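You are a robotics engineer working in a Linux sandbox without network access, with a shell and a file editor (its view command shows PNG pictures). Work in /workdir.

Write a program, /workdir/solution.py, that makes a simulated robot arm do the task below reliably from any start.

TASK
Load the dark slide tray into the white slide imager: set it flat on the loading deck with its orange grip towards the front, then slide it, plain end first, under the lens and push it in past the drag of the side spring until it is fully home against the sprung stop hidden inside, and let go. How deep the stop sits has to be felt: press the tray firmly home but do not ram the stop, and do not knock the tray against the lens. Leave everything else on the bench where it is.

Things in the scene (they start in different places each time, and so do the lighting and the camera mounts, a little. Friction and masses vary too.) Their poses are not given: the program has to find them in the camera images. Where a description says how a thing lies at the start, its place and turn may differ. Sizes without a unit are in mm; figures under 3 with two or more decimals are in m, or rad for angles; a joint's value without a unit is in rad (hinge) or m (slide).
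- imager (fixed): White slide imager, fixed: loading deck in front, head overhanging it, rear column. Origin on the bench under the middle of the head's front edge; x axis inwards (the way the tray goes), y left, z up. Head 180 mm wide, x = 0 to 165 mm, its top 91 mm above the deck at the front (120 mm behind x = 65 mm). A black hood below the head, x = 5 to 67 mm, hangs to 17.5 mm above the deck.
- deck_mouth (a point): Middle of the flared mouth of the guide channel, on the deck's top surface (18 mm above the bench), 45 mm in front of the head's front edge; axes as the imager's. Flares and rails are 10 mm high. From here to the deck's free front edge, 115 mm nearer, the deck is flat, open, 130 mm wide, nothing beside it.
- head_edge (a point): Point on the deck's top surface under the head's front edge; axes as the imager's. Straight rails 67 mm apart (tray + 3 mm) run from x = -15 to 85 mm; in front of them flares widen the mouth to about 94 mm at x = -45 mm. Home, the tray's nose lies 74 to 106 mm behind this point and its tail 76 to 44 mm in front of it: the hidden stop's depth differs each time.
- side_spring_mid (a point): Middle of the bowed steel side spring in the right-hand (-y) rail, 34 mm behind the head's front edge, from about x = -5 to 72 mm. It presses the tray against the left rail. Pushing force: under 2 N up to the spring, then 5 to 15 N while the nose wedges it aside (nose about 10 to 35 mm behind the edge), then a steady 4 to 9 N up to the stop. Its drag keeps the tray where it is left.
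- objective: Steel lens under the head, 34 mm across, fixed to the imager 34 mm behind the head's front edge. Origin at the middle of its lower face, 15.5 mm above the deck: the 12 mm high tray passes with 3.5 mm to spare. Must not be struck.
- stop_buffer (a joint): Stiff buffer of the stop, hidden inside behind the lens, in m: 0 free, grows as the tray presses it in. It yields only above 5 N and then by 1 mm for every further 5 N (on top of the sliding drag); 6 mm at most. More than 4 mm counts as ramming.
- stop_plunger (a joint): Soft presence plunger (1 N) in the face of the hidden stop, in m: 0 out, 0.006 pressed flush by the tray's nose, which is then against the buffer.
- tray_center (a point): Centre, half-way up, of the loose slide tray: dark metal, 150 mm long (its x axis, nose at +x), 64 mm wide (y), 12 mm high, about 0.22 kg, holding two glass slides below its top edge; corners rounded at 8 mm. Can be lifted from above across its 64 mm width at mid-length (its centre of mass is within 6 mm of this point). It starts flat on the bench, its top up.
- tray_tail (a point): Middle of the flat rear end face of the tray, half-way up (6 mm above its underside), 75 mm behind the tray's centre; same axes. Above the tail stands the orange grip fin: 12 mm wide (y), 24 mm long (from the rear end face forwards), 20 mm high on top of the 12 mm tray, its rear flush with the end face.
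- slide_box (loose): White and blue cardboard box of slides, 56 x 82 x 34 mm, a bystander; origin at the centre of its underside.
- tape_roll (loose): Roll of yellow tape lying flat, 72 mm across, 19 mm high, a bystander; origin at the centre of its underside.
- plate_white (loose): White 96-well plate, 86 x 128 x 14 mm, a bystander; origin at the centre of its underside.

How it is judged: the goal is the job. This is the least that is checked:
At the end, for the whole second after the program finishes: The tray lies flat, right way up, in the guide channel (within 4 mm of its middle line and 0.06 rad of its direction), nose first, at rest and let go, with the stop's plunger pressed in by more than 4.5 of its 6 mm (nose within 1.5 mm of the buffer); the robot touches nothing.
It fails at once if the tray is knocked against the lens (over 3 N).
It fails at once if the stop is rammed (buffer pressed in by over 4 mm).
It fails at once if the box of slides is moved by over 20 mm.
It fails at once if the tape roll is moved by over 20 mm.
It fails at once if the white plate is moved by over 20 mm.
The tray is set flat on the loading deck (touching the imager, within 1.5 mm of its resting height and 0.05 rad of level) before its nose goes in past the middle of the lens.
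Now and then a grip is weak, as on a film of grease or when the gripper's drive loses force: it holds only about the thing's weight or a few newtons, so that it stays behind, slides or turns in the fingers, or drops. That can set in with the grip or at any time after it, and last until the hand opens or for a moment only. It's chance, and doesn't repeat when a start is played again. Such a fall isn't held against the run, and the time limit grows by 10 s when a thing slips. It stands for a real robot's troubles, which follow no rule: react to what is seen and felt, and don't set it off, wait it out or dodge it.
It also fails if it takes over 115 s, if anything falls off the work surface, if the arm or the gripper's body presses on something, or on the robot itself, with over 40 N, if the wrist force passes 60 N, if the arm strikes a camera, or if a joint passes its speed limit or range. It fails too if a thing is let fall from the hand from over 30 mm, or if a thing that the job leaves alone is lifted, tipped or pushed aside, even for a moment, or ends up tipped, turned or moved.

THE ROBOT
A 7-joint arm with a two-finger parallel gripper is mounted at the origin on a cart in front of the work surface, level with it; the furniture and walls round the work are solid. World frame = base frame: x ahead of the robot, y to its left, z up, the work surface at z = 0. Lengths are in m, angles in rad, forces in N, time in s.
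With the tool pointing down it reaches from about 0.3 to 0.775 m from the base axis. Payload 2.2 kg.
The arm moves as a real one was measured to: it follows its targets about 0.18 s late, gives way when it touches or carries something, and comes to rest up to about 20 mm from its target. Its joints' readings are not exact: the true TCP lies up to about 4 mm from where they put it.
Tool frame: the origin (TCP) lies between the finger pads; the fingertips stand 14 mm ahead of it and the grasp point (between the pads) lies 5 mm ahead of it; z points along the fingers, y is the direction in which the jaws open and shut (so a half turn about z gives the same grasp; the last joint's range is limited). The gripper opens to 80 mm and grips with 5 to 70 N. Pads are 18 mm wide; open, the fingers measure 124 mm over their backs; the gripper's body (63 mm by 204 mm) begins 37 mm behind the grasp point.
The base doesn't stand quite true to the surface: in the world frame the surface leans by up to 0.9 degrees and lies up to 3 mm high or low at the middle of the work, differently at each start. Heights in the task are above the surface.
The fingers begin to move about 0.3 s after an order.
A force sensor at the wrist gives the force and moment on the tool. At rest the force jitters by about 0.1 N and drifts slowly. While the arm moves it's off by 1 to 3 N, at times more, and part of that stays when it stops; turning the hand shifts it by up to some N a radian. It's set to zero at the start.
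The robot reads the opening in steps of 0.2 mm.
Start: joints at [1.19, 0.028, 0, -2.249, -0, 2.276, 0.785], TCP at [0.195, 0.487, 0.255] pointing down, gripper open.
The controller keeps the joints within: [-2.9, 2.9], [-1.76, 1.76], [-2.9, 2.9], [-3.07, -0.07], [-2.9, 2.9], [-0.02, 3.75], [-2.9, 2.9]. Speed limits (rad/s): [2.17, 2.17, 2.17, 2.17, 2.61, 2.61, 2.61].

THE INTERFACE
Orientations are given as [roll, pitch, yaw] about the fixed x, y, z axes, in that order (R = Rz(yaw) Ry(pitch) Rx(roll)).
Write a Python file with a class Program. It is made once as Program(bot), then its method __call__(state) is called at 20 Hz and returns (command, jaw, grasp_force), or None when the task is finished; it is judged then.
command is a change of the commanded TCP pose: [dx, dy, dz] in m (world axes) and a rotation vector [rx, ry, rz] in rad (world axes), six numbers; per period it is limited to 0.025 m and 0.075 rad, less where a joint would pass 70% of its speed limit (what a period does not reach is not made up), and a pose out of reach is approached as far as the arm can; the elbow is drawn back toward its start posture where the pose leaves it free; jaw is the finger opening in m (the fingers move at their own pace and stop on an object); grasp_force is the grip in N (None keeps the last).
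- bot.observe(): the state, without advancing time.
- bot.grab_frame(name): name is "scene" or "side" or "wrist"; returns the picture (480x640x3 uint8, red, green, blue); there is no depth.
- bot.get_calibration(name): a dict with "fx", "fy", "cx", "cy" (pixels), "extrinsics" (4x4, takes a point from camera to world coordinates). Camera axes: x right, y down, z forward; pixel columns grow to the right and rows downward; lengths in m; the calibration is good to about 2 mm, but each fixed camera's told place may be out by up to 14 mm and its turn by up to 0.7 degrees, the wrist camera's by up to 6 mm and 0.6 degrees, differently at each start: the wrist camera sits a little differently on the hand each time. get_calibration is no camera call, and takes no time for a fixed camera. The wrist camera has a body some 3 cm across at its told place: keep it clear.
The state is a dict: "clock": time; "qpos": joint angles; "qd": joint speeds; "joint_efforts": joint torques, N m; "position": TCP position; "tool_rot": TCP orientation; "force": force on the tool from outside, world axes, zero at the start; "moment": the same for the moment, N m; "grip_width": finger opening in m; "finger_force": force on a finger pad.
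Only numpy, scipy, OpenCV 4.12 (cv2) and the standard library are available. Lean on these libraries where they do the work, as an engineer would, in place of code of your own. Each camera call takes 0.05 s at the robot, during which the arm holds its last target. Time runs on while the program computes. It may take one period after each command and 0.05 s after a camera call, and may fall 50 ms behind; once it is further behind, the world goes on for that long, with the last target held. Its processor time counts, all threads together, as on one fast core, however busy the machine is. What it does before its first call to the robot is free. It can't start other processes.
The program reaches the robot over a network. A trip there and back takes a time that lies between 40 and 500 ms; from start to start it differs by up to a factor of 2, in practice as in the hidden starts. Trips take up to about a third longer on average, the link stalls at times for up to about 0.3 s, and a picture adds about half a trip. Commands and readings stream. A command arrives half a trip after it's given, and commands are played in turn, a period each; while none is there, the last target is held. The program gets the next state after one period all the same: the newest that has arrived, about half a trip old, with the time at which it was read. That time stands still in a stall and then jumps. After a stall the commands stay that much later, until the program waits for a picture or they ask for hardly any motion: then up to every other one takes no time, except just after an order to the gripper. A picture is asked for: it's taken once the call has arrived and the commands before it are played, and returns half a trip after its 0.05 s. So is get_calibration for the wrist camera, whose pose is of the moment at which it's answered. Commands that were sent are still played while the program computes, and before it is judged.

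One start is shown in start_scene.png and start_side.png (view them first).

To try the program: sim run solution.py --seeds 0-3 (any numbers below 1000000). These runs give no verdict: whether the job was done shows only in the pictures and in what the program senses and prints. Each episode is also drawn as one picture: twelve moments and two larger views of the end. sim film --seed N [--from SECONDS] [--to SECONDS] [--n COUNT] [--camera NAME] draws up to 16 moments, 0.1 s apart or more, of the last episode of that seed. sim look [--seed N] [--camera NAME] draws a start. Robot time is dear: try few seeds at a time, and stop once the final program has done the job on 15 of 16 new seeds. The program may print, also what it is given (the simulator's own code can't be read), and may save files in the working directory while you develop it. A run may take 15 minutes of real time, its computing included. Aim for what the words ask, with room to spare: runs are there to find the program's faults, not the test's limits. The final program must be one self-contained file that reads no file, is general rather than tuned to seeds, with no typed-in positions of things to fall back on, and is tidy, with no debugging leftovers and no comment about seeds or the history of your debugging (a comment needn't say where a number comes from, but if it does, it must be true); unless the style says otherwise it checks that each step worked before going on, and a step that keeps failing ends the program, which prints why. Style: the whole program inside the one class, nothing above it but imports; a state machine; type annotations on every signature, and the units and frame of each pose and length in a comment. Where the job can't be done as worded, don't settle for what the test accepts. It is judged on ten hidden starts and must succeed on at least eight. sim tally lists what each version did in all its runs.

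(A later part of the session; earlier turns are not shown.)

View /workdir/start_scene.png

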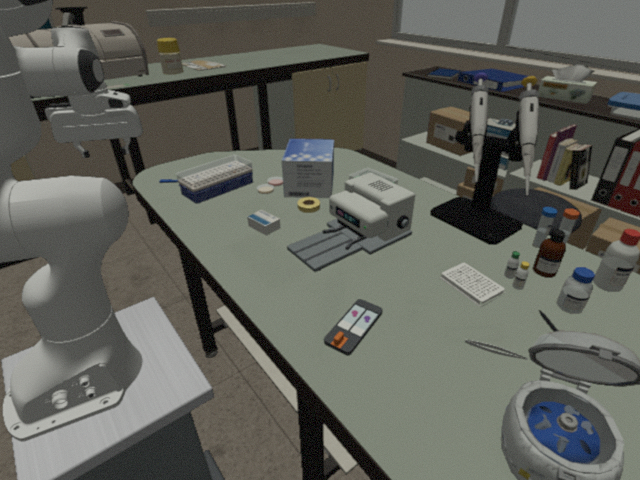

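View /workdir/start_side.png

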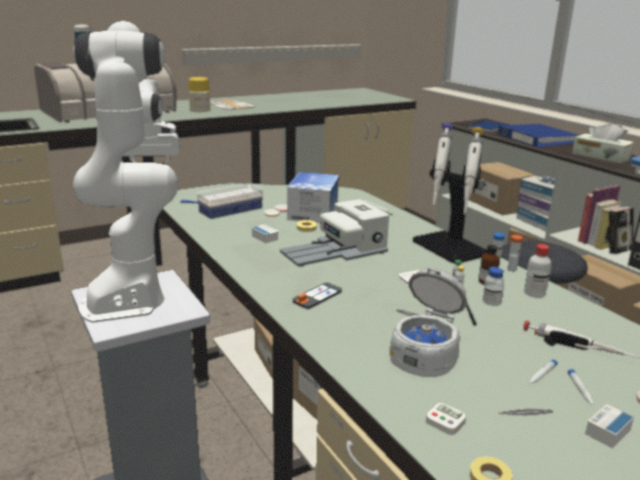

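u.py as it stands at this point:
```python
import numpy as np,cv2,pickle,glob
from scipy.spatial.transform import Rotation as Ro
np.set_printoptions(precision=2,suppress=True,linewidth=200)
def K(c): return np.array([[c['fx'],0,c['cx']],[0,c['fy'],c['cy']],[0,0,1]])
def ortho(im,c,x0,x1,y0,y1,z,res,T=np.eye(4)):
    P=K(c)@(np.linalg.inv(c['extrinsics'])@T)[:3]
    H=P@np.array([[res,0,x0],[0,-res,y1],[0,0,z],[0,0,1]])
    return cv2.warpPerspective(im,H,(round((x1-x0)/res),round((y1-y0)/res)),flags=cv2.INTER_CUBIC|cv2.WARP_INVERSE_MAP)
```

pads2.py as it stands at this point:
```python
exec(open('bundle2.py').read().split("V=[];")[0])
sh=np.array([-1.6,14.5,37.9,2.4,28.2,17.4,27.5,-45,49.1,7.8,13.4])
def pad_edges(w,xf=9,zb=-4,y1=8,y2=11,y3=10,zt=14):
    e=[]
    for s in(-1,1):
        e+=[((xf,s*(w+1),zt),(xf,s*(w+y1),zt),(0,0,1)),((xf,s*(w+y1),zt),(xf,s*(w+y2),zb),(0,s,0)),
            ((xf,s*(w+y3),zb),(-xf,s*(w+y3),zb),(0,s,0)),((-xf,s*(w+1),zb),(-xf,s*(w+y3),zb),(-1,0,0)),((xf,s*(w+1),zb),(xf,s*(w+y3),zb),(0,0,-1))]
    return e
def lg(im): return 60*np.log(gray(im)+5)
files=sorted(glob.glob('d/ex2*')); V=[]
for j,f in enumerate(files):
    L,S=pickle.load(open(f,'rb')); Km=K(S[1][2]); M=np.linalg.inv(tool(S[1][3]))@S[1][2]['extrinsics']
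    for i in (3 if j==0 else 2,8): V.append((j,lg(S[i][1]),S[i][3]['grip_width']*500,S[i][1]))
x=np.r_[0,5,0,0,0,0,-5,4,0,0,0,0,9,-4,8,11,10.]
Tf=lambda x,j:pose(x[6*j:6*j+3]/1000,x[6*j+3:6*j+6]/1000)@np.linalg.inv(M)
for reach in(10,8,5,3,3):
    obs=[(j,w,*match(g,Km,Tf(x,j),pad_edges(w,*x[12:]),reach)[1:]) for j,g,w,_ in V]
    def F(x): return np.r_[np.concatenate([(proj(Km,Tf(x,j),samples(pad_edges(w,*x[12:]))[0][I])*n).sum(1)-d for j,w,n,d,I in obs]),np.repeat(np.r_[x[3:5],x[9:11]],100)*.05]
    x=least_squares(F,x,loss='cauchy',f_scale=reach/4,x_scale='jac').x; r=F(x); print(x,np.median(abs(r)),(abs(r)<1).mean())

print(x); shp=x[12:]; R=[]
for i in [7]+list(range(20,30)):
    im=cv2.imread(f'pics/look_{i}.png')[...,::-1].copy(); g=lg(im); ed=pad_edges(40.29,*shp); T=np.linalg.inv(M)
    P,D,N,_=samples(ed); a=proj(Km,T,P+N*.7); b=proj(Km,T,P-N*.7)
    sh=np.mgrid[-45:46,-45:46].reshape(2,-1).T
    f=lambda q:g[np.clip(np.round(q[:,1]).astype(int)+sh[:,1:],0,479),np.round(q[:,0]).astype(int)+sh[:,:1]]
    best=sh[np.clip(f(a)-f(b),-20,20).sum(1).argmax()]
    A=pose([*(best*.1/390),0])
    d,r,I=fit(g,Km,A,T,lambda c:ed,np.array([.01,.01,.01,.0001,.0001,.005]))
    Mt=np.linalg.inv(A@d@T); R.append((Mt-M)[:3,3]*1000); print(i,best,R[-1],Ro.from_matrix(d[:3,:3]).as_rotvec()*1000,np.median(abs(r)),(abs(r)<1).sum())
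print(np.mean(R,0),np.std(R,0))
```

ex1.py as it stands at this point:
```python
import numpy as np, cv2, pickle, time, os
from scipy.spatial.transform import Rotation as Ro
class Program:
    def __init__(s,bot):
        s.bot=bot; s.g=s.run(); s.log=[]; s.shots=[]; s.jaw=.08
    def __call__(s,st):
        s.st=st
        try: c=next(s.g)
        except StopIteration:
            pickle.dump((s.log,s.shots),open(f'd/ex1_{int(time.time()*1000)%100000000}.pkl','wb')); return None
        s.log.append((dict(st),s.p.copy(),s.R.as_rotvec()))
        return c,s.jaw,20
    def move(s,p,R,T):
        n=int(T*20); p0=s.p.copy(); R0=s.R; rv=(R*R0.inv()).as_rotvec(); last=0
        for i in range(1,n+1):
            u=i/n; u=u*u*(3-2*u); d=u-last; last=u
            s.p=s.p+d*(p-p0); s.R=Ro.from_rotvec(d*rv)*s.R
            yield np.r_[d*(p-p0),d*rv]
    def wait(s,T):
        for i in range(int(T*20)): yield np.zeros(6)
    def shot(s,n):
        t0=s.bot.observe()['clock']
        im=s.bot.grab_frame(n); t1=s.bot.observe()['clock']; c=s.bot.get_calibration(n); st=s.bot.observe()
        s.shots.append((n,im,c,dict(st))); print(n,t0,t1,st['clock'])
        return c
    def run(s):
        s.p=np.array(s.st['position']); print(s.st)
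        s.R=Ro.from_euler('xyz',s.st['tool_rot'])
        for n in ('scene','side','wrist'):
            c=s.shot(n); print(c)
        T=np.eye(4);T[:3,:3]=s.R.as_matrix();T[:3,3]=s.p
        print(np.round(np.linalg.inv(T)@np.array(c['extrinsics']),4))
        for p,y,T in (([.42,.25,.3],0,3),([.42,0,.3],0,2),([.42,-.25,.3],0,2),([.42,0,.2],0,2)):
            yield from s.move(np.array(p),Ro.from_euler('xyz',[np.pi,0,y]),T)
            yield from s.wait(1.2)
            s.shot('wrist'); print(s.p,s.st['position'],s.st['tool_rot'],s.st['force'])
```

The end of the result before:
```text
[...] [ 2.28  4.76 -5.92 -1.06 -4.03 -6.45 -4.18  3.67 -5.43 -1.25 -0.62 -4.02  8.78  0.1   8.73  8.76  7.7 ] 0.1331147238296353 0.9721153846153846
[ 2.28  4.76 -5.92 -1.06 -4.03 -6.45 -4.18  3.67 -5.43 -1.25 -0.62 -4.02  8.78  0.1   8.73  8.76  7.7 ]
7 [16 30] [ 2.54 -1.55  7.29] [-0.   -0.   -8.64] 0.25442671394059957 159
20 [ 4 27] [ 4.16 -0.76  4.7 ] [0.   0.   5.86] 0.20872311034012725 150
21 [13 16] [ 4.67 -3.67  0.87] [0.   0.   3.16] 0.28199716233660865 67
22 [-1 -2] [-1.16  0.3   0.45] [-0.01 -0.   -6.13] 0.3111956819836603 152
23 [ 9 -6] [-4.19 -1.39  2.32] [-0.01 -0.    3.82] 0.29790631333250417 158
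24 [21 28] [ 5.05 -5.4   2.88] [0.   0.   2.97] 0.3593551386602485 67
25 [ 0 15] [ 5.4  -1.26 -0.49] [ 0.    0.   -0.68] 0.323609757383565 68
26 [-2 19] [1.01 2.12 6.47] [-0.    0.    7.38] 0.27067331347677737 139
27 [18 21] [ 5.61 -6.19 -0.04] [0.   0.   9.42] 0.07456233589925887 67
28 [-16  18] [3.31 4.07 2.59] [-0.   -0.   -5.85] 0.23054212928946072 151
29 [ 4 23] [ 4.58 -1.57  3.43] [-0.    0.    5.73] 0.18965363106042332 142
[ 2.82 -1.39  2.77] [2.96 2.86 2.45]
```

```bash
cd /workdir; python - <<'E'
s=open('pads2.py').read()
a=s.index("    P,D,N,_=samples(ed)"); b=s.index("    d,r,I=fit(g,Km,A,T")
s=s[:a]+'''    P,D,N,_=samples(ed); G=np.mgrid[-10:10.1:.5,-10:10.1:.5,-10:10.1:1].reshape(3,-1).T/1000
    def f(Q):
        q=((Q@T[:3,:3].T+T[:3,3])[None]+G[:,None])@Km.T; return map_coordinates(g,[q[...,1]/q[...,2],q[...,0]/q[...,2]],order=0,mode='nearest')
    best=G[np.clip(f(P+N*.8)-f(P-N*.8),-20,20).sum(1).argmax()]; A=pose(best); best=best*1000
'''+s[b:].replace("np.array([.01,.01,.01,.0001,.0001,.005]))","np.array([.01,.01,.01,.0001,.0001,.005]),(4,3))")
open('pads2.py','w').write(s)
E
KK=1 python pads2.py | tail -12
```

```text
7 [ 2.5  5.  -6. ] [ 2.54 -1.55  7.29] [-0.   -0.   -8.66] 0.25956264006734386 159
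20 [ 1.   5.5 -3. ] [ 4.16 -0.76  4.7 ] [0.   0.   5.86] 0.20875953001619507 150
21 [ 0.  2. -7.] [-1.03 -0.04  7.72] [-0.01 -0.   -2.38] 0.31564193306778066 145
22 [ 0.  -0.5  0. ] [-1.16  0.3   0.45] [-0.01 -0.   -6.11] 0.32128644035628895 152
23 [ 1. -3. -3.] [-4.19 -1.39  2.32] [-0.01 -0.    3.82] 0.29832178583464497 158
24 [ 2.  3. -9.] [-0.65 -1.56  9.54] [-0.01 -0.   -4.39] 0.3023279742737657 151
25 [-2.5  2.  -6. ] [-0.42  2.03  6.52] [-0.01  0.   -2.75] 0.4320520698007897 131
26 [-2.  3. -6.] [1.01 2.12 6.47] [-0.    0.    7.37] 0.2678820284299661 139
27 [ 2.5  2.5 -6. ] [-0.2  -2.24  6.79] [0.   0.   0.67] 0.24275817067027816 150
28 [-3.5  4.  -1. ] [3.31 4.07 2.59] [-0.   -0.   -5.85] 0.22620669643220026 151
29 [ 1.5  5.  -2. ] [ 4.58 -1.57  3.43] [-0.    0.    5.73] 0.18955735978127564 142
[ 0.72 -0.05  5.26] [2.55 1.91 2.64]
```

```bash
cd /workdir; cat > solution.py <<'E'
from collections import Counter, deque
from collections.abc import Generator, Sequence
from typing import Any

import cv2
import numpy as np
from scipy.ndimage import map_coordinates
from scipy.optimize import least_squares
from scipy.spatial.transform import Rotation


class Program:
    """Loads the slide tray into the imager.

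    States: calibrate > survey > view_deck > view_tray > grasp > carry > set_down > view_tray
    > line_up > push > verify. view_tray decides from where the tray lies what comes next, so
    it is also where the work resumes after a slip or a drop.

    Units are m, rad, N and s unless marked mm or px. A "pose" is [x, y, z, roll, pitch, yaw],
    a "frame" is the same as a 4x4 matrix. All of these have z up:
      world  the robot's base
      hand   the TCP, x towards the wrist camera (the tool frame, half a turn about its x)
      deck   on the deck's top under the head's front edge, x inwards
      tray   the middle of the tray's top face, x towards the nose
    """

    class Setback(Exception):
        """A step did not work; the message says why."""

    Steps = Generator[None, None, None]  # yields once per control period
    State = Generator[None, None, str]  # the same, and returns the next state's name

    PERIOD = 0.05  # s
    ARM_LAG = 0.3  # s from command to motion, on top of the network trip
    MAX_VISITS = 5  # how often a state may be entered (view_tray: twice that)
    OPEN, GRIP = 0.08, 30.0  # jaw opening in m, grip in N
    TURN_RANGE = (-2.0, 3.55)  # rad, hand yaw less its bearing from the base, for joint 7

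    # Sizes in m.
    TIP, PAD_HALF = 0.014, 0.009  # fingertips below the TCP; half a pad's width (hand x)
    TRAY_HALF, TRAY_WIDTH, TRAY_HEIGHT = 0.075, 0.064, 0.012
    FIN_X, FIN_WIDTH = -0.063, 0.012  # middle of the fin (tray x); its thickness
    DECK_HEIGHT, DECK_FRONT, DECK_HALF = 0.018, -0.160, 0.065  # above the bench; deck x; deck y

    VIEW_Z = 0.15  # m, world z of the TCP for wrist pictures, above the imager's top
    CARRY_Z = 0.027  # m, deck z of the carried tray's underside
    SET_X = -0.118  # m, deck x of the tray's middle when set down: nose at the mouth
    PUSH_Z = 0.006  # m, deck z of the fingertips when pushing
    PUSH_LEAN = 0.08  # rad, the fingertips lead so that they push low on the tail
    DRAG_ZONE = (0.044, 0.063)  # m, deck x of the nose: past the wedging, short of any stop
    HOME_ZONE = (0.066, 0.116)  # m, deck x of the nose at the stop, with room for error
    MAX_DRAG, JAM = 9.0, 28.0  # N, the spring's greatest steady drag; a push that is stuck
    FELT, FIRM = 5.0, 8.0  # N above the drag: the stop is felt; the tray is pressed home

    # Looks from above: x0, x1, y0, y1 in mm (tray or deck frame), RGB relative to the bench.
    TRAY_LOOK = (
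        (-83, 83, -40, 40, (1.0, 1.0, 1.0)),
        (-75, 75, -32, 32, (0.5, 0.48, 0.55)),
        (-23, 52, 2, 28, (1.4, 1.35, 1.5)),
        (-23, 52, -28, -2, (1.4, 1.35, 1.5)),
        (-75, -45, -11, 11, (1.4, 0.7, 0.35)),
    )
    DECK_LOOK = (
        (-180, -10, -80, 80, (1.0, 1.0, 1.0)),
        (-163, -10, -68, 68, (0.7, 0.68, 0.78)),
        (-160, -10, -65, 65, (0.88, 0.85, 1.0)),
        (-160, -10, 17, 27, (0.55, 0.53, 0.6)),
        (-160, -10, -27, -17, (0.55, 0.53, 0.6)),
        (-45, -30, 45, 55, (0.55, 0.53, 0.6)),
        (-45, -30, -55, -45, (0.55, 0.53, 0.6)),
        (-30, -10, 36, 47, (0.55, 0.53, 0.6)),
        (-30, -10, -47, -36, (0.55, 0.53, 0.6)),
    )
    # RGB to brightness and two colour differences.
    OPPONENT = np.array([[0.33, 0.33, 0.33], [1.5, -1.5, 0], [0, -1.5, 1.5]], np.float32)

    def __init__(self, bot: Any) -> None:
        cv2.setNumThreads(1)
        self.bot = bot
        self.state = bot.observe()
        self.goal = np.zeros(6)  # pose the hand should have, world
        self.goal = self._hand()
        self.start = self.goal.copy()  # hand pose, world, out of the fixed cameras' way
        self.bias = np.zeros(6)  # pose offset that makes up for joint friction and sag, world
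        self.target = self.goal.copy()  # hand pose last commanded, world
        self.sent = deque([self.target], 1)  # commanded hand poses not yet seen in the state
        self.delay = self.ARM_LAG  # s from a command until the state shows it
        self.stale = 0  # periods for which the state's clock has stood still
        self.forces = deque([np.zeros(3)], 5)  # latest wrist forces, N, world
        self.tare = np.zeros(3)  # wrist force when touching nothing, N, world
        self.jaw = self.OPEN
        self.holding = False
        self.lens = np.eye(3)  # wrist camera's intrinsic matrix, px
        self.mount = np.eye(4)  # wrist camera's frame in the hand
        self.deck = np.eye(4)  # deck frame in the world
        self.tray = np.eye(4)  # tray frame in the world, as last known
        self.held = np.eye(4)  # tray frame in the hand
        self.floor = 0.0  # m, world z of the surface that the tray is to be set on
        self.drag = self.MAX_DRAG  # N, steady drag of the side spring
        self.visits: Counter[str] = Counter()
        self.machine = self._run()

    def __call__(self, state: dict[str, Any]) -> tuple[np.ndarray, float, float] | None:
        self.stale = self.stale + 1 if state["clock"] == self.state["clock"] else 0
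        self.state = state
        self.forces.append(np.asarray(state["force"]))
        try:
            next(self.machine)
        except StopIteration:
            return None
        before, self.target = self.target, self.goal + self.bias
        self.sent.append(self.target)
        turn = Rotation.from_euler("xyz", self.target[3:]) * Rotation.from_euler(
            "xyz", before[3:]).inv()
        return np.r_[self.target[:3] - before[:3], turn.as_rotvec()], self.jaw, self.GRIP

    # ------------------------------------------------------------------ state machine

    def _run(self) -> Steps:
        """Steps through the states; a setback leads to the state's fallback."""
        states = {
            "calibrate": (self._calibrate, "calibrate"),
            "survey": (self._survey, "survey"),
            "view_deck": (self._view_deck, "survey"),
            "view_tray": (self._view_tray, "survey"),
            "drag_clear": (self._drag_clear, "withdraw"),
            "grasp": (self._grasp, "withdraw"),
            "carry": (self._carry, "set_down"),
            "set_down": (self._set_down, "withdraw"),
            "withdraw": (self._withdraw, "withdraw"),
            "line_up": (self._line_up, "back_off"),
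            "push": (self._push, "back_off"),
            "back_off": (self._back_off, "withdraw"),
            "verify": (self._verify, "back_off"),
        }
        name, trouble = "calibrate", "the tray never lay ready on the deck"
        while name != "done":
            self.visits[name] += 1
            if self.visits[name] > self.MAX_VISITS * (2 if name == "view_tray" else 1):
                print(f"Giving up at '{name}' after repeated tries: {trouble}.")
                return
            action, fallback = states[name]
            try:
                name = yield from action()
            except self.Setback as setback:
                print(f"{self.state['clock']:.1f} s, {name}: {setback}.")
                name, trouble = fallback, str(setback)

    def _calibrate(self) -> State:
        """Times the link, and finds the wrist camera's true mount from the finger pads."""
        asked = self.bot.observe()["clock"]
        told = self.bot.get_calibration("wrist")
        trip = np.clip(self.bot.observe()["clock"] - asked, 0.05, 0.7)
        self.delay = self.ARM_LAG + trip
        self.sent = deque([self.target], round(self.delay / self.PERIOD))
        self.lens = self._intrinsics(told)
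        picture, hand = yield from self._picture(0.0)
        shade = 60 * np.log(self._grey(picture) + 5)  # brings out the black pads' edges
        edges = self._pad_edges(500 * self.state["grip_width"])
        seen = np.linalg.inv(told["extrinsics"]) @ hand  # hand frame in the camera
        points, _, bright = self._sample(edges)
        shifts = np.mgrid[-9:9.1:0.75, -9:9.1:0.75, -9:9.1:1.5].reshape(3, -1, 1).T[0] / 1000
        sides = [self._project(seen, points + side * bright + shifts[:, None]) for side in (1, -1)]
        light, dark = (map_coordinates(shade, uv.T[::-1], order=0, mode="nearest") for uv in sides)
        seen = seen @ self._frame(*shifts[np.clip(light - dark, -20, 20).sum(0).argmax()])
        turn, support = self._fit(shade, np.eye(4), seen, edges, (0.01,) * 3 + (1e-4, 1e-4, 0.005))
        if support < 0.5:
            raise self.Setback("the finger pads were not recognised")
        self.mount = np.linalg.inv(turn @ seen)
        return "survey"

    def _survey(self) -> State:
        """Finds deck and tray roughly with a fixed camera, the other one on a further try."""
        if self.visits["survey"] > 1:
            yield from self._move(self.start)
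            yield from self._wait(self.delay)
        camera = "scene" if self.visits["survey"] % 2 else "side"
        picture, told = self.bot.grab_frame(camera), self.bot.get_calibration(camera)
        lens, view = self._intrinsics(told), np.asarray(told["extrinsics"])
        tray = self._spot_tray(picture, lens, view, 0.004)
        if self.visits["view_tray"] == 0:
            ahead = np.array([0.6, 0.0, self.DECK_HEIGHT])  # m, world: the middle of the search
            score, self.deck = self._match(picture, lens, view, self.DECK_LOOK, ahead, 0.0, 0.3,
                                           np.arange(-0.8, 0.81, 0.08), 0.005)
            if score < 0.4:
                raise self.Setback(f"the {camera} camera does not show the deck")
        self.tray = tray
        return "view_tray" if self.visits["view_tray"] else "view_deck"

    def _view_deck(self) -> State:
        """Measures the deck with the wrist camera."""
        yaw = self._pose(self.deck)[5]
        over = (self.deck @ [-0.115, 0, 0, 1])[:2]  # m, world
        yield from self._move(np.r_[over, self.VIEW_Z + 0.01, 0, 0, yaw])
        picture, hand = yield from self._picture()
        view = hand @ self.mount
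        _, rough = self._match(picture, self.lens, view, self.DECK_LOOK, self.deck[:3, 3], 0.0,
                               0.06, yaw + np.arange(-0.24, 0.25, 0.03), 0.0025)
        seen = np.linalg.inv(view) @ rough  # deck frame in the camera
        nudge, support = self._fit(self._grey(picture), seen, np.eye(4), self._deck_edges(seen),
                                   (0.01,) * 5 + (0.1,))
        if support < 0.7:
            raise self.Setback("the deck was not recognised from close by")
        deck = rough @ nudge
        height = (deck @ [-0.1, 0, 0, 1])[2]  # m, world; the lean is too small to measure
        self.deck = self._frame(*deck[:2, 3], height, yaw=self._pose(deck)[5])
        return "view_tray"

    def _view_tray(self) -> State:
        """Measures the tray with the wrist camera and decides what it needs."""
        yaw = self._push_yaw() if self._ready() else self._grasp_yaw()
        yield from self._move(np.r_[self.tray[:2, 3], self.VIEW_Z, 0, 0, yaw])
        for height in (self.VIEW_Z, 2 * self.VIEW_Z):
            yield from self._move(np.r_[self.goal[:2], height, self.goal[3:]])
            picture, hand = yield from self._picture()
            view = hand @ self.mount
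            try:
                self.tray = self._spot_tray(picture, self.lens, view, 0.0025)
                break
            except self.Setback:
                if height > self.VIEW_Z:
                    raise
        if height > self.VIEW_Z or np.linalg.norm(self.tray[:2, 3] - hand[:2, 3]) > 0.06:
            return "view_tray"
        self.tray, support = self._fit_tray(picture, view, self.tray)
        if support < 0.6:
            raise self.Setback("the tray was not recognised from close by")
        if self._ready():
            return "line_up"
        return "grasp" if self._fingers_fit() else "drag_clear"

    def _grasp(self) -> State:
        """Grips the tray across its width at mid-length."""
        yield from self._grip(0.0, 0.003 - self.TRAY_HEIGHT, self.OPEN, self.TRAY_WIDTH)
        self.holding = True
        return "carry"

    def _drag_clear(self) -> State:
        """Draws a tray that has fallen against the deck away from it by its fin."""
        yield from self._grip(self.FIN_X, 0.008, 0.035, self.FIN_WIDTH)
        x, y = self._on_deck(self.tray)[:2]
        away = np.array([min(self.SET_X - x, 0), np.sign(y) * 0.16 - y, 0])  # m, deck
        yield from self._move(self.goal + np.r_[self.deck[:3, :3] @ away, 0, 0, 0], 0.06)
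        self.floor = self.deck[2, 3] - self.DECK_HEIGHT
        self.holding = True
        return "set_down"

    def _carry(self) -> State:
        """Carries the tray low, turning it beside the deck, to above its place on the deck."""
        x, y, _, _, _, askew = self._on_deck(self.tray)
        yaw = self.goal[5] - askew  # rad, world: hand yaw with the tray in line with the deck
        yaw = self._reachable(yaw, self.deck[:2, 3], yaw)
        beside = abs(y) > self.DECK_HALF or x < self.DECK_FRONT
        self.floor = self.deck[2, 3] - self.DECK_HEIGHT * beside
        lifted = self._holding_at(x, y, yaw)[2]  # m, world z
        yield from self._move(np.r_[self.goal[:2], lifted, 0, 0, self.goal[5]], 0.08)
        yield from self._check_hold()
        if beside:
            yield from self._move(self._holding_at(-0.135, np.sign(y) * 0.17, yaw), 0.15)
            yield from self._check_hold()
        self.floor = self.deck[2, 3]
        yield from self._move(self._holding_at(self.SET_X, 0, yaw), 0.15)
        yield from self._settle(0.003)
        return "set_down"

    def _set_down(self) -> State:
        """Lowers the tray until the surface bears it, and lets go."""
        if not self.holding:
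            return "withdraw"
        yield from self._wait(0.3)
        self.tare += self._force()
        rest = self.floor + self.TRAY_HEIGHT - self.held[2, 3]  # m, world z of the TCP
        down = np.array([0, 0, -1.0])
        while True:
            gap, load = self._hand()[2] - rest, self._force()[2]
            if load > (3 if gap < 0.005 else 15):
                break
            if gap < -0.012:
                raise self.Setback("nothing was felt under the tray")
            yield from self._creep(down, 0.012 if self.goal[2] - rest > 0.008 else 0.006)
        self.goal[2] += 0.008
        self.tray = self._frame(*self._hand()) @ self.held
        self.holding, self.jaw = False, self.OPEN if self.held[2, 3] > -0.015 else 0.035
        yield from self._wait(self.delay + 0.7)
        if self.state["grip_width"] < self.jaw - 0.005:
            raise self.Setback("the fingers did not open")
        return "withdraw"

    def _withdraw(self) -> State:
        """Opens the hand and raises it clear."""
        self.holding = False
        if self.jaw == 0.0:
            self.jaw = self.OPEN
            yield from self._wait(0.8)
        yield from self._move(np.r_[self.goal[:2], self.VIEW_Z, self.goal[3:]], 0.15, 40)
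        self.jaw = self.OPEN
        return "view_tray"

    def _line_up(self) -> State:
        """Brings the shut fingertips behind the tail, camera turned away from the head."""
        self.jaw = 0.0
        behind = self._on_deck(self.tray)[0] - self.TRAY_HALF - self.PAD_HALF  # m, deck x
        yield from self._move(self._pushing_at(behind - 0.03, 0.05))
        yield from self._wait(self.delay)
        self.tare += self._force()
        yield from self._move(self._pushing_at(behind - 0.03, 0.008), 0.06, 8)
        yield from self._move(self._pushing_at(behind - 0.008, 0.003), 0.025, 8)
        yield from self._move(self._pushing_at(behind - 0.005, 0.0), 0.025, 8)
        yield from self._settle(0.0015, 8)
        if self.state["grip_width"] > 0.005:
            raise self.Setback("the fingers did not shut")
        return "push"

    def _push(self) -> State:
        """Pushes the tray in until the force stands well above the spring's drag."""
        inwards = self.deck[:3, 0]
        self.tare += self._force()
        drags: list[float] = []
        while True:
            nose, push = self._nose(), -self._force() @ inwards
            if nose > self.HOME_ZONE[1]:
                raise self.Setback("no stop was felt")
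            if push > self.JAM:
                raise self.Setback(f"the tray jammed with its nose at {nose * 1000:.0f} mm")
            if self.DRAG_ZONE[0] < nose < self.DRAG_ZONE[1]:
                drags.append(push)
                self.drag = min(float(np.median(drags)), self.MAX_DRAG + 3)
            if nose > self.HOME_ZONE[0] and push > self.drag + self.FELT:
                for _ in range(round((self.delay + 0.4) / self.PERIOD)):
                    yield from self._creep(inwards, 0.0)
                push = -self._force() @ inwards
                if push > self.drag + self.FIRM:
                    break
                self.goal[:3] += 0.002 * inwards
            yield from self._creep(inwards, 0.011 if nose < 0.035 else 0.006)
        nose = self._nose()
        print(f"Stop felt at {nose * 1000:.0f} mm with {push:.1f} N; drag {self.drag:.1f} N.")
        self.tray = self.deck @ self._frame(nose - self.TRAY_HALF, 0, self.TRAY_HEIGHT)
        return "verify"

    def _back_off(self) -> State:
        """Leaves the tray after a push that went wrong, and sees where it lies."""
        yield from self._retreat()
        yield from self._view_tail()
        return "line_up"

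    def _verify(self) -> State:
        """Lets go, and sees that the tray has stayed where the stop was felt."""
        felt = self._on_deck(self.tray)[0]  # m, deck x
        yield from self._retreat()
        yield from self._view_tail()
        x, y, _, _, _, yaw = self._on_deck(self.tray)
        if x < felt - 0.008 or abs(y) > 0.007 or abs(yaw) > 0.06:
            raise self.Setback("the tray did not stay home")
        print(f"The tray is home: seen with its nose at {(x + self.TRAY_HALF) * 1000:.0f} mm.")
        return "done"

    # ------------------------------------------------------------------ parts of states

    def _grip(self, x: float, tips: float, opening: float, width: float) -> Steps:
        """Grips with the fingertips at (x, 0, tips) in the tray frame; all lengths in m."""
        yaw = self._grasp_yaw()
        flip = np.pi * (np.cos(yaw - self._pose(self.tray)[5]) < 0)
        in_tray = self._frame(x, 0, tips + self.TIP, yaw=flip)  # hand frame in the tray
        grasp = self._pose(self.tray @ in_tray, yaw)  # world
        above = grasp + np.r_[0.025 * self.tray[:3, 2], 0, 0, 0]  # world
        self.jaw = opening
        yield from self._move(np.r_[above[:2], self.goal[2], above[3:]])
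        yield from self._move(above, 0.12)
        yield from self._settle(0.0025)
        self.tare += self._force()
        yield from self._move(grasp, 0.025, 8)
        yield from self._settle(0.002, 12)
        self.jaw = 0.0
        yield from self._wait(self.delay + 0.7)
        if abs(self.state["grip_width"] - width) > 0.004:
            raise self.Setback(f"the fingers shut to {self.state['grip_width'] * 1000:.0f} mm")
        self.held = np.linalg.inv(in_tray)

    def _check_hold(self) -> Steps:
        """Sees how the tray sits in the fingers."""
        picture, _ = yield from self._picture(0.1)
        held, support = self._fit_tray(picture, self.mount, self.held)
        x, _, z, _, pitch, _ = self._pose(held)  # hand
        if support < 0.5 or abs(pitch) > 0.07 or abs(x) > 0.015 or z < -0.011:
            raise self.Setback("the tray has shifted in the fingers")
        self.held[[0, 2], 3] = x, z

    def _retreat(self) -> Steps:
        """Draws the fingertips straight back from the tail, then up."""
        x = self._nose() - 2 * self.TRAY_HALF - self.PAD_HALF  # m, deck x of the TCP
        yield from self._move(self._pushing_at(x - 0.03, 0.004), 0.06, 45)
        yield from self._move(self._pushing_at(x - 0.03, 0.07), 0.12, 45)

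    def _view_tail(self) -> Steps:
        """Measures the tray in the channel by the part of it in front of the head."""
        picture, hand = yield from self._picture()
        rough = self.deck @ self._frame(self._nose() + 0.03 - self.TRAY_HALF, 0, self.TRAY_HEIGHT)
        self.tray, support = self._fit_tray(picture, hand @ self.mount, rough, True)

    # ------------------------------------------------------------------ geometry

    @staticmethod
    def _frame(x: float = 0, y: float = 0, z: float = 0,
               roll: float = 0, pitch: float = 0, yaw: float = 0) -> np.ndarray:
        """The 4x4 frame of a pose (m, rad)."""
        frame = np.eye(4)
        frame[:3, :3] = Rotation.from_euler("xyz", [roll, pitch, yaw]).as_matrix()
        frame[:3, 3] = x, y, z
        return frame

    @staticmethod
    def _pose(frame: np.ndarray, near: float = 0.0) -> np.ndarray:
        """The pose (m, rad) of a frame, its yaw within half a turn of near."""
        roll, pitch, yaw = Rotation.from_matrix(frame[:3, :3]).as_euler("xyz")
        return np.r_[frame[:3, 3], roll, pitch, near + (yaw - near + np.pi) % (2 * np.pi) - np.pi]

    def _hand(self) -> np.ndarray:
        """The hand's measured pose, world."""
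        tool = self._frame(*self.state["position"], *self.state["tool_rot"])
        return self._pose(tool @ self._frame(roll=np.pi), self.goal[5])

    def _on_deck(self, frame: np.ndarray) -> np.ndarray:
        """The pose, in the deck frame, of a frame in the world."""
        return self._pose(np.linalg.inv(self.deck) @ frame)

    def _nose(self) -> float:
        """Deck x, in m, of the nose of a tray whose tail is against the fingertips."""
        tips = self._frame(*self._hand()) @ self._frame(z=-self.TIP)
        return self._on_deck(tips)[0] + self.PAD_HALF + 2 * self.TRAY_HALF

    def _ready(self) -> bool:
        """Whether the tray lies flat on the deck, pointing into the channel."""
        x, y, z, roll, pitch, yaw = self._on_deck(self.tray)
        return (x > self.DECK_FRONT + 0.015 and abs(z - self.TRAY_HEIGHT) < 0.006
                and np.hypot(roll, pitch) < 0.06 and abs(yaw) < 0.1
                and abs(y) + abs(yaw) * self.TRAY_HALF < 0.012)

    def _fingers_fit(self) -> bool:
        """Whether the open fingertips clear deck and flares on their way round the tray."""
        tips = np.array([[x, y, 0.003 - self.TRAY_HEIGHT, 1] for x in (-0.012, 0.012)
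                         for y in (-0.058, -0.04, 0.04, 0.058)])  # m, tray
        x, y, z, _ = np.linalg.inv(self.deck) @ self.tray @ tips.T
        top = np.where(x > -0.048, 0.01, -0.003)  # m, deck z: flares, open deck less tolerance
        return not np.any((x > self.DECK_FRONT) & (abs(y) < self.DECK_HALF) & (z < top))

    def _reachable(self, yaw: float, place: np.ndarray, near: float) -> float:
        """The hand yaw for a place (m, world), give or take full turns, that suits joint 7."""
        options = yaw + 2 * np.pi * np.arange(-2, 3)
        return options[np.argmin(abs(options - near) + 100 * self._overturn(options, place))]

    def _overturn(self, yaw: np.ndarray, place: np.ndarray) -> np.ndarray:
        """By how much, in rad, a hand yaw at a place (m, world) is out of joint 7's range."""
        turn = yaw - np.arctan2(place[1], place[0])
        return abs(turn - np.clip(turn, *self.TURN_RANGE))

    def _grasp_yaw(self) -> float:
        """Hand yaw, world, for a grip from which the tray is turned the short way round."""
        askew = self._on_deck(self.tray)[5]
        ends = np.array([self._push_yaw(), self._pose(self.deck)[5]])
        return (ends + askew)[np.argmin(self._overturn(ends + askew, self.tray[:2, 3]))]

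    def _push_yaw(self) -> float:
        """Hand yaw, world, that turns the camera away from the imager."""
        return self._pose(self.deck)[5] + np.pi

    def _holding_at(self, x: float, y: float, yaw: float) -> np.ndarray:
        """Hand pose, world, near yaw, that carries the tray in line at (x, y) m of the deck."""
        tray = self.deck @ self._frame(x, y, self.CARRY_Z + self.TRAY_HEIGHT)
        return self._pose(tray @ np.linalg.inv(self.held), yaw)

    def _pushing_at(self, x: float, lift: float) -> np.ndarray:
        """Hand pose, world, with the fingertips at deck x and lift above pushing height (m)."""
        tips = self._frame(x, 0, self.PUSH_Z + lift, pitch=self.PUSH_LEAN, yaw=np.pi)
        return self._pose(self.deck @ tips @ self._frame(z=self.TIP), self._push_yaw())

    # ------------------------------------------------------------------ motion

    def _force(self) -> np.ndarray:
        """Smoothed force on the hand since the last tare, N, world."""
        return np.median(self.forces, axis=0) - self.tare

    def _tick(self, limit: float) -> Steps:
        """Lets one period pass, watching the grip and the force (limit in N)."""
        yield
        if self.holding and self.jaw == 0.0 and self.state["grip_width"] < (
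                self.TRAY_WIDTH if self.held[2, 3] > -0.015 else self.FIN_WIDTH) - 0.006:
            self.holding = False
            self.tray = self._frame(*self._hand()) @ self.held
            raise self.Setback("the tray slipped out of the fingers")
        if np.linalg.norm(self._force()) > limit:
            self.goal = self.sent[0] - self.bias
            raise self.Setback("the hand ran into something")

    def _correct(self, pressing: np.ndarray | None = None) -> None:
        """Updates the bias from how far the arm is off the command that it has had time for.

        The error along the way travelled is mostly lag and is left alone. When pressing (unit
        vector, world), so is the error that way, and across it the hand yields 1 mm per N.
        """
        if self.stale:
            return
        miss = self.sent[0] - self._hand() - self.bias
        way = self.target - self.sent[0]
        if pressing is not None:
            miss[:3] += 0.001 * self._force()
            way[:3] = pressing
        for part, small in ((slice(0, 3), 0.008), (slice(3, 6), 0.04)):
            miss[part] -= way[part] * (way[part] @ miss[part]) / (way[part] @ way[part] + small**2)
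        bound = np.repeat([0.03, 0.1], 3)  # m, rad
        self.bias = np.clip(self.bias + 0.25 * miss, -bound, bound)

    def _wait(self, seconds: float) -> Steps:
        """Holds the command."""
        for _ in range(round(seconds / self.PERIOD)):
            yield from self._tick(np.inf)

    def _move(self, end: np.ndarray, speed: float = 0.22, limit: float = 22.0) -> Steps:
        """Moves smoothly to a hand pose (world) at a mean speed in m/s; force limit in N."""
        begin, way = self.goal.copy(), end - self.goal
        seconds = max(np.linalg.norm(way[:3]) / speed, np.linalg.norm(way[3:]) / 0.85)
        count = int(np.ceil(max(seconds, min(0.6, 5 * seconds)) / self.PERIOD))
        for share in np.linspace(0, 1, count + 1)[1:]:
            self.goal = begin + way * share**2 * (3 - 2 * share)
            self._correct()
            yield from self._tick(limit)

    def _settle(self, tolerance: float, limit: float = 22.0) -> Steps:
        """Corrects until the hand is within tolerance (m) of its goal; force limit in N."""
        calm = 0
        for _ in range(round((2.5 + 2 * self.delay) / self.PERIOD)):
            off = self.goal - self._hand()
            error = max(np.linalg.norm(off[:3]), 0.1 * np.linalg.norm(off[3:]))
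            calm = calm + 1 if error < tolerance else 0
            if calm > 3:
                return
            self._correct()
            yield from self._tick(limit)
        if error > tolerance + 0.004:
            raise self.Setback(f"the hand stayed {error * 1000:.0f} mm off its goal")

    def _creep(self, direction: np.ndarray, overrun: float) -> Steps:
        """Feels its way for one period along a unit vector (world).

        The speed is such that the command runs on by overrun (m) before a touch is reported.
        """
        if self.stale < 2:
            self.goal[:3] += direction * overrun / self.delay * self.PERIOD
        self._correct(direction)
        yield from self._tick(40.0)

    # ------------------------------------------------------------------ vision

    def _picture(self, rest: float = 0.5) -> Generator[None, None, tuple[np.ndarray, np.ndarray]]:
        """After rest seconds, a wrist picture and the hand's frame in the world at that time."""
        yield from self._wait(rest)
        picture = self.bot.grab_frame("wrist")
        self.state = self.bot.observe()
        self.sent.extend([self.target] * self.sent.maxlen)
        yield from self._tick(np.inf)
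        return picture, self._frame(*self._hand())

    @staticmethod
    def _intrinsics(told: dict[str, Any]) -> np.ndarray:
        """A camera's intrinsic matrix, px."""
        return np.array([[told["fx"], 0, told["cx"]], [0, told["fy"], told["cy"]], [0, 0, 1]])

    @staticmethod
    def _grey(picture: np.ndarray) -> np.ndarray:
        """Slightly smoothed brightness."""
        grey = cv2.cvtColor(picture, cv2.COLOR_RGB2GRAY).astype(np.float32)
        return cv2.GaussianBlur(grey, (0, 0), 0.7)

    def _project(self, seen: np.ndarray, points: np.ndarray) -> np.ndarray:
        """Wrist pixels of points (m) in a frame that lies at seen in the camera."""
        rays = (points @ seen[:3, :3].T + seen[:3, 3]) @ self.lens.T
        return rays[..., :2] / rays[..., 2:]

    def _match(self, picture: np.ndarray, lens: np.ndarray, view: np.ndarray, look: Sequence,
               place: np.ndarray, anchor: float, slack: float, yaws: np.ndarray,
               cell: float) -> tuple[float, np.ndarray]:
        """Matches a thing's look against the picture, rectified at cell m per px, at each yaw.

        view is the camera's frame in the world. The thing's point at x = anchor (m) is sought
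        within slack (m) of place (m, world). Returns the score and the thing's frame, world.
        """
        x0, x1, y0, y1, _ = look[0]
        art = np.zeros((y1 - y0, x1 - x0, 3), np.float32)
        for left, right, low, high, colour in look:
            art[low - y0:high - y0, left - x0:right - x0] = colour
        art = cv2.resize(art, None, fx=0.001 / cell, fy=0.001 / cell, interpolation=cv2.INTER_AREA)
        art = cv2.transform(art, self.OPPONENT)
        size = np.array(art.shape[1::-1]) + round(2 * slack / cell)  # px
        corner = np.array([x0, y0]) / 1000 + cell / 2  # m, thing's frame: the art's first pixel
        bench = np.median(picture[::8, ::8], axis=(0, 1))
        colours = cv2.transform(picture.astype(np.float32), self.OPPONENT / bench)
        best, found = -1.0, np.eye(4)
        for yaw in yaws:
            thing = self._frame(*place, yaw=yaw) @ self._frame(-anchor - slack, -slack)
            plane = np.linalg.inv(view) @ thing @ self._frame(*corner)
            top = cv2.warpPerspective(colours, lens @ (plane[:3, [0, 1, 3]] * [cell, cell, 1]), size,
                                      flags=cv2.INTER_LINEAR | cv2.WARP_INVERSE_MAP,
                                      borderValue=(1, 0, 0))
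            _, score, _, spot = cv2.minMaxLoc(cv2.matchTemplate(top, art, cv2.TM_CCOEFF_NORMED))
            if score > best:
                best, found = score, thing @ self._frame(*np.multiply(spot, cell))
        return best, found

    def _spot_tray(self, picture: np.ndarray, lens: np.ndarray, view: np.ndarray,
                   cell: float) -> np.ndarray:
        """The tray's rough frame, world, sought round each orange spot within the arm's reach."""
        hsv = cv2.cvtColor(cv2.blur(picture, (3, 3)), cv2.COLOR_RGB2HSV)
        orange = cv2.inRange(hsv, (3, 100, 60), (19, 255, 255))
        _, _, stats, centres = cv2.connectedComponentsWithStats(cv2.dilate(orange, None))
        best, found = 0.5, None
        for area, centre in zip(stats[1:, cv2.CC_STAT_AREA], centres[1:]):
            ray = view[:3, :3] @ np.linalg.solve(lens, [*centre, 1])
            depth = (0.025 - view[2, 3]) / ray[2]  # m, to about half-way up the fin
            place = view[:3, 3] + depth * ray  # m, world
            extent = np.sqrt(area) * depth / lens[0, 0]  # m
            if not (0.01 < extent < 0.06 and place[0] > 0.2 and np.hypot(*place[:2]) < 0.88):
                continue
            x, y = self._on_deck(self._frame(*place))[:2]
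            over_deck = self.visits["carry"] and x > -0.22 and abs(y) < self.DECK_HALF
            place[2] = self.TRAY_HEIGHT + self.DECK_HEIGHT * over_deck
            score, tray = self._match(picture, lens, view, self.TRAY_LOOK, place, self.FIN_X, 0.03,
                                      np.arange(0, 2 * np.pi, 25 * cell), cell)
            if score > best:
                best, found = score, tray
        if found is None:
            raise self.Setback("the tray is not to be seen")
        return found

    def _fit_tray(self, picture: np.ndarray, view: np.ndarray, rough: np.ndarray,
                  in_channel: bool = False) -> tuple[np.ndarray, float]:
        """Refines the tray's frame, given like the camera's (view); also returns the support."""
        seen = np.linalg.inv(view) @ rough  # tray frame in the camera
        nudge, support = self._fit(self._grey(picture), seen, np.eye(4), self._tray_edges(seen),
                                   (0.01,) * 3 + (0.1,) * 3)
        return rough @ nudge, support

    def _fit(self, shade: np.ndarray, outer: np.ndarray, inner: np.ndarray, edges: list,
             spread: Sequence[float]) -> tuple[np.ndarray, float]:
        """Finds the nudge with which outer @ nudge @ inner puts edges on those in the picture.

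        That product is the edges' frame in the wrist camera; spread is the nudge's expected
        size (m, rad). Also returns the support: the share of edge points in view that fit.
        """
        points, along, bright = self._sample(edges)

        def distances(x: np.ndarray) -> np.ndarray:
            uv = self._project(outer @ self._frame(*x * spread) @ inner, points[found])
            return (uv * normals[found]).sum(1) - lines[found]  # px

        def residuals(x: np.ndarray) -> np.ndarray:
            return np.r_[np.arctan(distances(x) * 4 / reach) * reach / 4, x]

        x = np.zeros(6)
        for reach in (14, 9, 6, 3, 3):  # px searched on either side of each point
            seen = outer @ self._frame(*x * spread) @ inner
            uv = self._project(seen, points)
            normals = (self._project(seen, points + along) - uv)[:, ::-1] * [1, -1]
            facing = ((self._project(seen, points + bright) - uv) * normals).sum(1)
            normals *= (np.sign(facing) / np.linalg.norm(normals, axis=1))[:, None]
            steps = np.arange(-reach - 1, reach + 1.1, 0.5)
            probes = uv[:, None] + steps[:, None] * normals[:, None]
            profiles = map_coordinates(shade, probes.T[::-1], order=1, cval=np.nan).T
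            rises, steps = np.nan_to_num(profiles[:, 4:] - profiles[:, :-4]), steps[2:-2]
            peak, at = rises.max(1, keepdims=True), steps[rises.argmax(1)]
            weights = np.clip(rises - 0.7 * peak, 0, None) * (abs(steps - at[:, None]) <= 2) + 1e-9
            lines = (uv * normals).sum(1) + weights @ steps / weights.sum(1)
            found = (peak[:, 0] > 6) & (abs(at) < reach)
            x = least_squares(residuals, x, method="lm", max_nfev=100).x
        in_view = np.isfinite(profiles).all(1).sum()
        return self._frame(*x * spread), (abs(distances(x)) < 1.2).sum() / max(in_view, 30)

    @staticmethod
    def _sample(edges: list) -> tuple[np.ndarray, np.ndarray, np.ndarray]:
        """Points on edges, with short steps along them and to their bright side, all in m.

        An edge is (one end, other end, unit vector to its brighter side), the ends in mm.
        """
        rows = []
        for begin, end, bright in np.array(edges, float):
            length = np.linalg.norm(end - begin)
            along = (end - begin) / length
            for distance in np.linspace(1, length - 1, max(6, int(length / 2))):
                rows.append((begin + distance * along, along, 0.8 * bright))
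        return tuple(np.array(rows).transpose(1, 0, 2) / 1000)

    @staticmethod
    def _pad_edges(half: float) -> list:
        """Visible edges of the black finger pads, in mm, hand frame; half the opening in mm."""
        edges = []
        for s in (-1, 1):
            inner, outer, rim = s * (half + 1), s * (half + 7.7), s * (half + 8.75)
            edges += [((8.8, inner, -9), (8.8, rim, -9), (0, 0, -1)),
                      ((8.8, rim, -9), (8.8, rim, 4.9), (0, s, 0)),
                      ((8.8, inner, 4.9), (8.8, outer, 4.9), (0, 0, 1)),
                      ((8.8, outer, 4.9), (-8.8, outer, 4.9), (0, s, 0)),
                      ((-8.8, inner, 4.9), (-8.8, outer, 4.9), (-1, 0, 0))]
        return edges

    @staticmethod
    def _tray_edges(seen: np.ndarray) -> list:
        """The slides' edges and the outline, in mm, tray frame; seen is that in the camera."""
        eye = np.linalg.inv(seen)[:3, 3] * 1000  # mm, tray
        nose, tail = -12 * (eye[0] > 75), -12 * (eye[0] < -75)  # a wall in view ends lower
        edges = [((75, -24, nose), (75, 24, nose), (1, 0, 0))]
        for s in (-1, 1):
            side, inner, outer = -12 * (s * eye[1] > 32), s * 2.4, s * 28.2
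            edges += [((-67, s * 32, side), (67, s * 32, side), (0, s, 0)),
                      ((-75, s * 12, tail), (-75, s * 24, tail), (-1, 0, 0)),
                      ((-23.4, inner, -1.6), (52.4, inner, -1.6), (0, s, 0)),
                      ((-23.4, outer, -1.6), (52.4, outer, -1.6), (0, -s, 0)),
                      ((-23.4, inner, -1.6), (-23.4, outer, -1.6), (1, 0, 0)),
                      ((52.4, inner, -1.6), (52.4, outer, -1.6), (-1, 0, 0))]
        return edges

    @staticmethod
    def _deck_edges(seen: np.ndarray) -> list:
        """Edges of the dark stripes and flares, in mm, deck frame; seen is that in the camera."""
        eye = np.linalg.inv(seen)[:3, 3] * 1000  # mm, deck
        edges = []
        for s in (-1, 1):
            edges += [((-160, s * 17.4, 0), (-15, s * 17.4, 0), (0, -s, 0)),
                      ((-160, s * 27.5, 0), (-30, s * 27.5, 0), (0, s, 0)),
                      ((-160, s * 17.4, 0), (-160, s * 27.5, 0), (-1, 0, 0))]
            along, out = np.array([0.913, -s * 0.408, 0]), np.array([0.408, s * 0.913, 0])
            inner = np.array([-45, s * 49.1, 0])
            outer = inner + 7.8 * out
            for begin, end, bright in ((inner, inner + 28 * along, -out),
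                                       (outer, outer + 28 * along, out), (inner, outer, -along)):
                top = np.array([0, 0, 10 * (bright @ (eye - begin) < 0)])  # a hidden wall's top
                edges.append((begin + top, end + top, bright))
        return edges
E
cat > mkdev.py <<'E'
import sys
extra=open(sys.argv[1]).read() if len(sys.argv)>1 else ''
s=open('solution.py').read().replace('class Program:','class Base:')
s+='''
import pickle,time,os
class Bot:
    def __init__(s,b): s.b=b; s.pics=[]
    def observe(s): return s.b.observe()
    def get_calibration(s,n): return s.b.get_calibration(n)
    def grab_frame(s,n):
        im=s.b.grab_frame(n); s.pics.append((n,im,dict(s.b.observe()))); return im
class Dev(Base):
    def __init__(s,bot):
        s.log=[]; s.fits=[]; s.last=Counter(); s.name=''; super().__init__(Bot(bot)); s.tag=bot.get_calibration('scene')['extrinsics'][0,3]
    def _fit(s,shade,outer,inner,edges,spread,*a):
        n,sup=super()._fit(shade,outer,inner,edges,spread,*a); s.fits.append((len(s.bot.pics)-1,outer@n@inner,edges,sup)); print('      fit %.2f'%sup,np.round(s._pose(n)*1000,1)); return n,sup
    def __call__(s,st):
        try: r=super().__call__(st)
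        except Exception:
            import traceback; print(traceback.format_exc()); r=None
        d=s.visits-s.last
        if d:
            s.name=list(d)[-1]; s.last=s.visits.copy(); print('%.1f'%st['clock'],list(d),'tray/deck',np.round(s._on_deck(s.tray)*1000,1),'held',np.round(s.held[:3,3]*1000,1))
        s.log.append((s.name,dict(st),s.goal.copy(),s.bias.copy(),s._hand(),s._force(),s._nose()))
        if r is None:
            print('deck',np.round(s._pose(s.deck),3),'delay',s.delay)
            pickle.dump(dict(log=s.log,pics=s.bot.pics,fits=s.fits,deck=s.deck,mount=s.mount,lens=s.lens),open('d/run_%d_%d.pkl'%(time.time(),s.tag*1e5),'wb'))
        return r
Program=Dev
'''+extra
open('dev.py','w').write(s)
E
cat > show.py <<'E'
from u import *
import sys,os
from solution import Program as P
f=sorted(glob.glob('d/run_*'),key=os.path.getmtime)[int(sys.argv[1])]; R=pickle.load(open(f,'rb')); print(f)
if len(sys.argv)==2:
    I=[p[1].copy() for p in R['pics']]; o=P.__new__(P); o.lens=R['lens']
    for k,T,e,sup in R['fits']:
        for p in o._project(T,P._sample(e)[0]): cv2.circle(I[k],tuple(int(v) for v in np.round(p)),1,(255,0,0))
        cv2.putText(I[k],'%.2f'%sup,(10,30),0,1,(255,255,0))
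    while len(I)%3: I.append(I[0]*0)
    cv2.imwrite('m.png',np.vstack([np.hstack(I[k:k+3]) for k in range(0,len(I),3)])[...,::-1])
else:
    np.set_printoptions(precision=1); D=R['deck']; Di=np.linalg.inv(D)
    for n,st,g,b,h,F,nose in R['log'][::int(sys.argv[2])]:
        if len(sys.argv)>3 and n not in sys.argv[3:]: continue
        print('%5.1f %-9s'%(st['clock'],n),'hand',(Di@np.r_[h[:3],1])[:3]*1e3,'err',np.r_[D[:3,:3].T@(h-g)[:3],(h-g)[3:]]*1e3,'b',D[:3,:3].T@b[:3]*1e3,'F',D[:3,:3].T@F,'w %.1f %.0f nose %.1f'%(st['grip_width']*1e3,st['finger_force'],nose*1e3))
E
python - <<'E'
# offline smoke test of calibration + survey on saved pictures
from u import *
import time
from solution import Program
L,S=pickle.load(open(sorted(glob.glob('d/ex1*'))[0],'rb'))
class B:
    def observe(s): return S[2][3]
    def get_calibration(s,n): return S[['scene','side','wrist'].index(n)][2]
    def grab_frame(s,n): return s.im[n]
b=B()
for k,(i,j) in enumerate(zip(list(range(1,7))+list(range(8,20)),[7,7]+list(range(20,30))+[7]*6)):
    b.im={'scene':cv2.imread(f'pics/look_{i}.png')[...,::-1].copy(),'wrist':cv2.imread(f'pics/look_{j}.png')[...,::-1].copy()}
    p=Program(b); t=time.process_time()
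    while not p.visits['view_deck'] and p.visits['survey']<2: p(S[2][3])
    print(k,p.mount[:3,3]*1000,p._pose(p.deck)[[0,1,5]],p._pose(p.tray)[[0,1,5]],'%.2f'%(time.process_time()-t))
E
```

```text
0 [ 77.53 -10.52  76.88] [ 0.66  0.01 -0.16] [0.44 0.33 0.5 ] 2.00
1 [ 77.53 -10.52  76.88] [0.56 0.07 0.16] [ 0.47 -0.2   3.1 ] 1.51
2 [ 79.15 -11.35  79.47] [ 0.63  0.11 -0.16] [0.51 0.44 1.5 ] 1.49
3 [ 73.95 -12.05  76.42] [ 0.54  0.   -0.  ] [0.45 0.23 2.4 ] 1.52
4 [ 73.81 -12.37  83.71] [ 0.63  0.02 -0.16] [ 0.41 -0.29 -0.18] 1.69
5 [ 70.8  -10.73  81.87] [ 0.64 -0.08 -0.08] [ 0.39  0.35 -2.78] 2.32
6 [ 74.31 -10.52  74.6 ] [ 0.62 -0.09 -0.  ] [ 0.51  0.29 -2.18] 1.91
7 [ 74.56 -14.09  77.58] [ 0.59 -0.09 -0.08] [ 0.49 -0.3   2.4 ] 1.64
8 [ 75.98 -14.23  77.68] [ 0.53 -0.05  0.08] [ 0.37  0.24 -1.58] 1.87
9 [74.8  -9.86 77.37] [ 0.61 -0.14  0.08] [ 0.56  0.35 -0.18] 2.11
10 [ 78.29 -16.14  81.57] [ 0.65  0.02 -0.16] [ 0.43 -0.32  0.4 ] 2.01
11 [ 79.59 -10.55  80.75] [ 0.59 -0.13 -0.24] [ 0.52 -0.31 -0.98] 2.06
12 [ 77.53 -10.52  76.88] [ 0.57  0.16 -0.16] [ 0.41 -0.18  1.  ] 1.67
13 [ 77.53 -10.52  76.88] [ 0.64  0.06 -0.16] [ 0.58 -0.15  0.8 ] 1.79
14 [ 77.53 -10.52  76.88] [0.58 0.03 0.08] [ 0.55 -0.29 -0.88] 1.52
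15 [ 77.53 -10.52  76.88] [ 0.62  0.08 -0.16] [ 0.57 -0.28 -2.98] 1.71
16 [ 77.53 -10.52  76.88] [ 0.58  0.03 -0.08] [ 0.43 -0.37 -0.78] 1.53
17 [ 77.53 -10.52  76.88] [ 0.63 -0.01 -0.08] [ 0.46 -0.22 -0.78] 1.76
```

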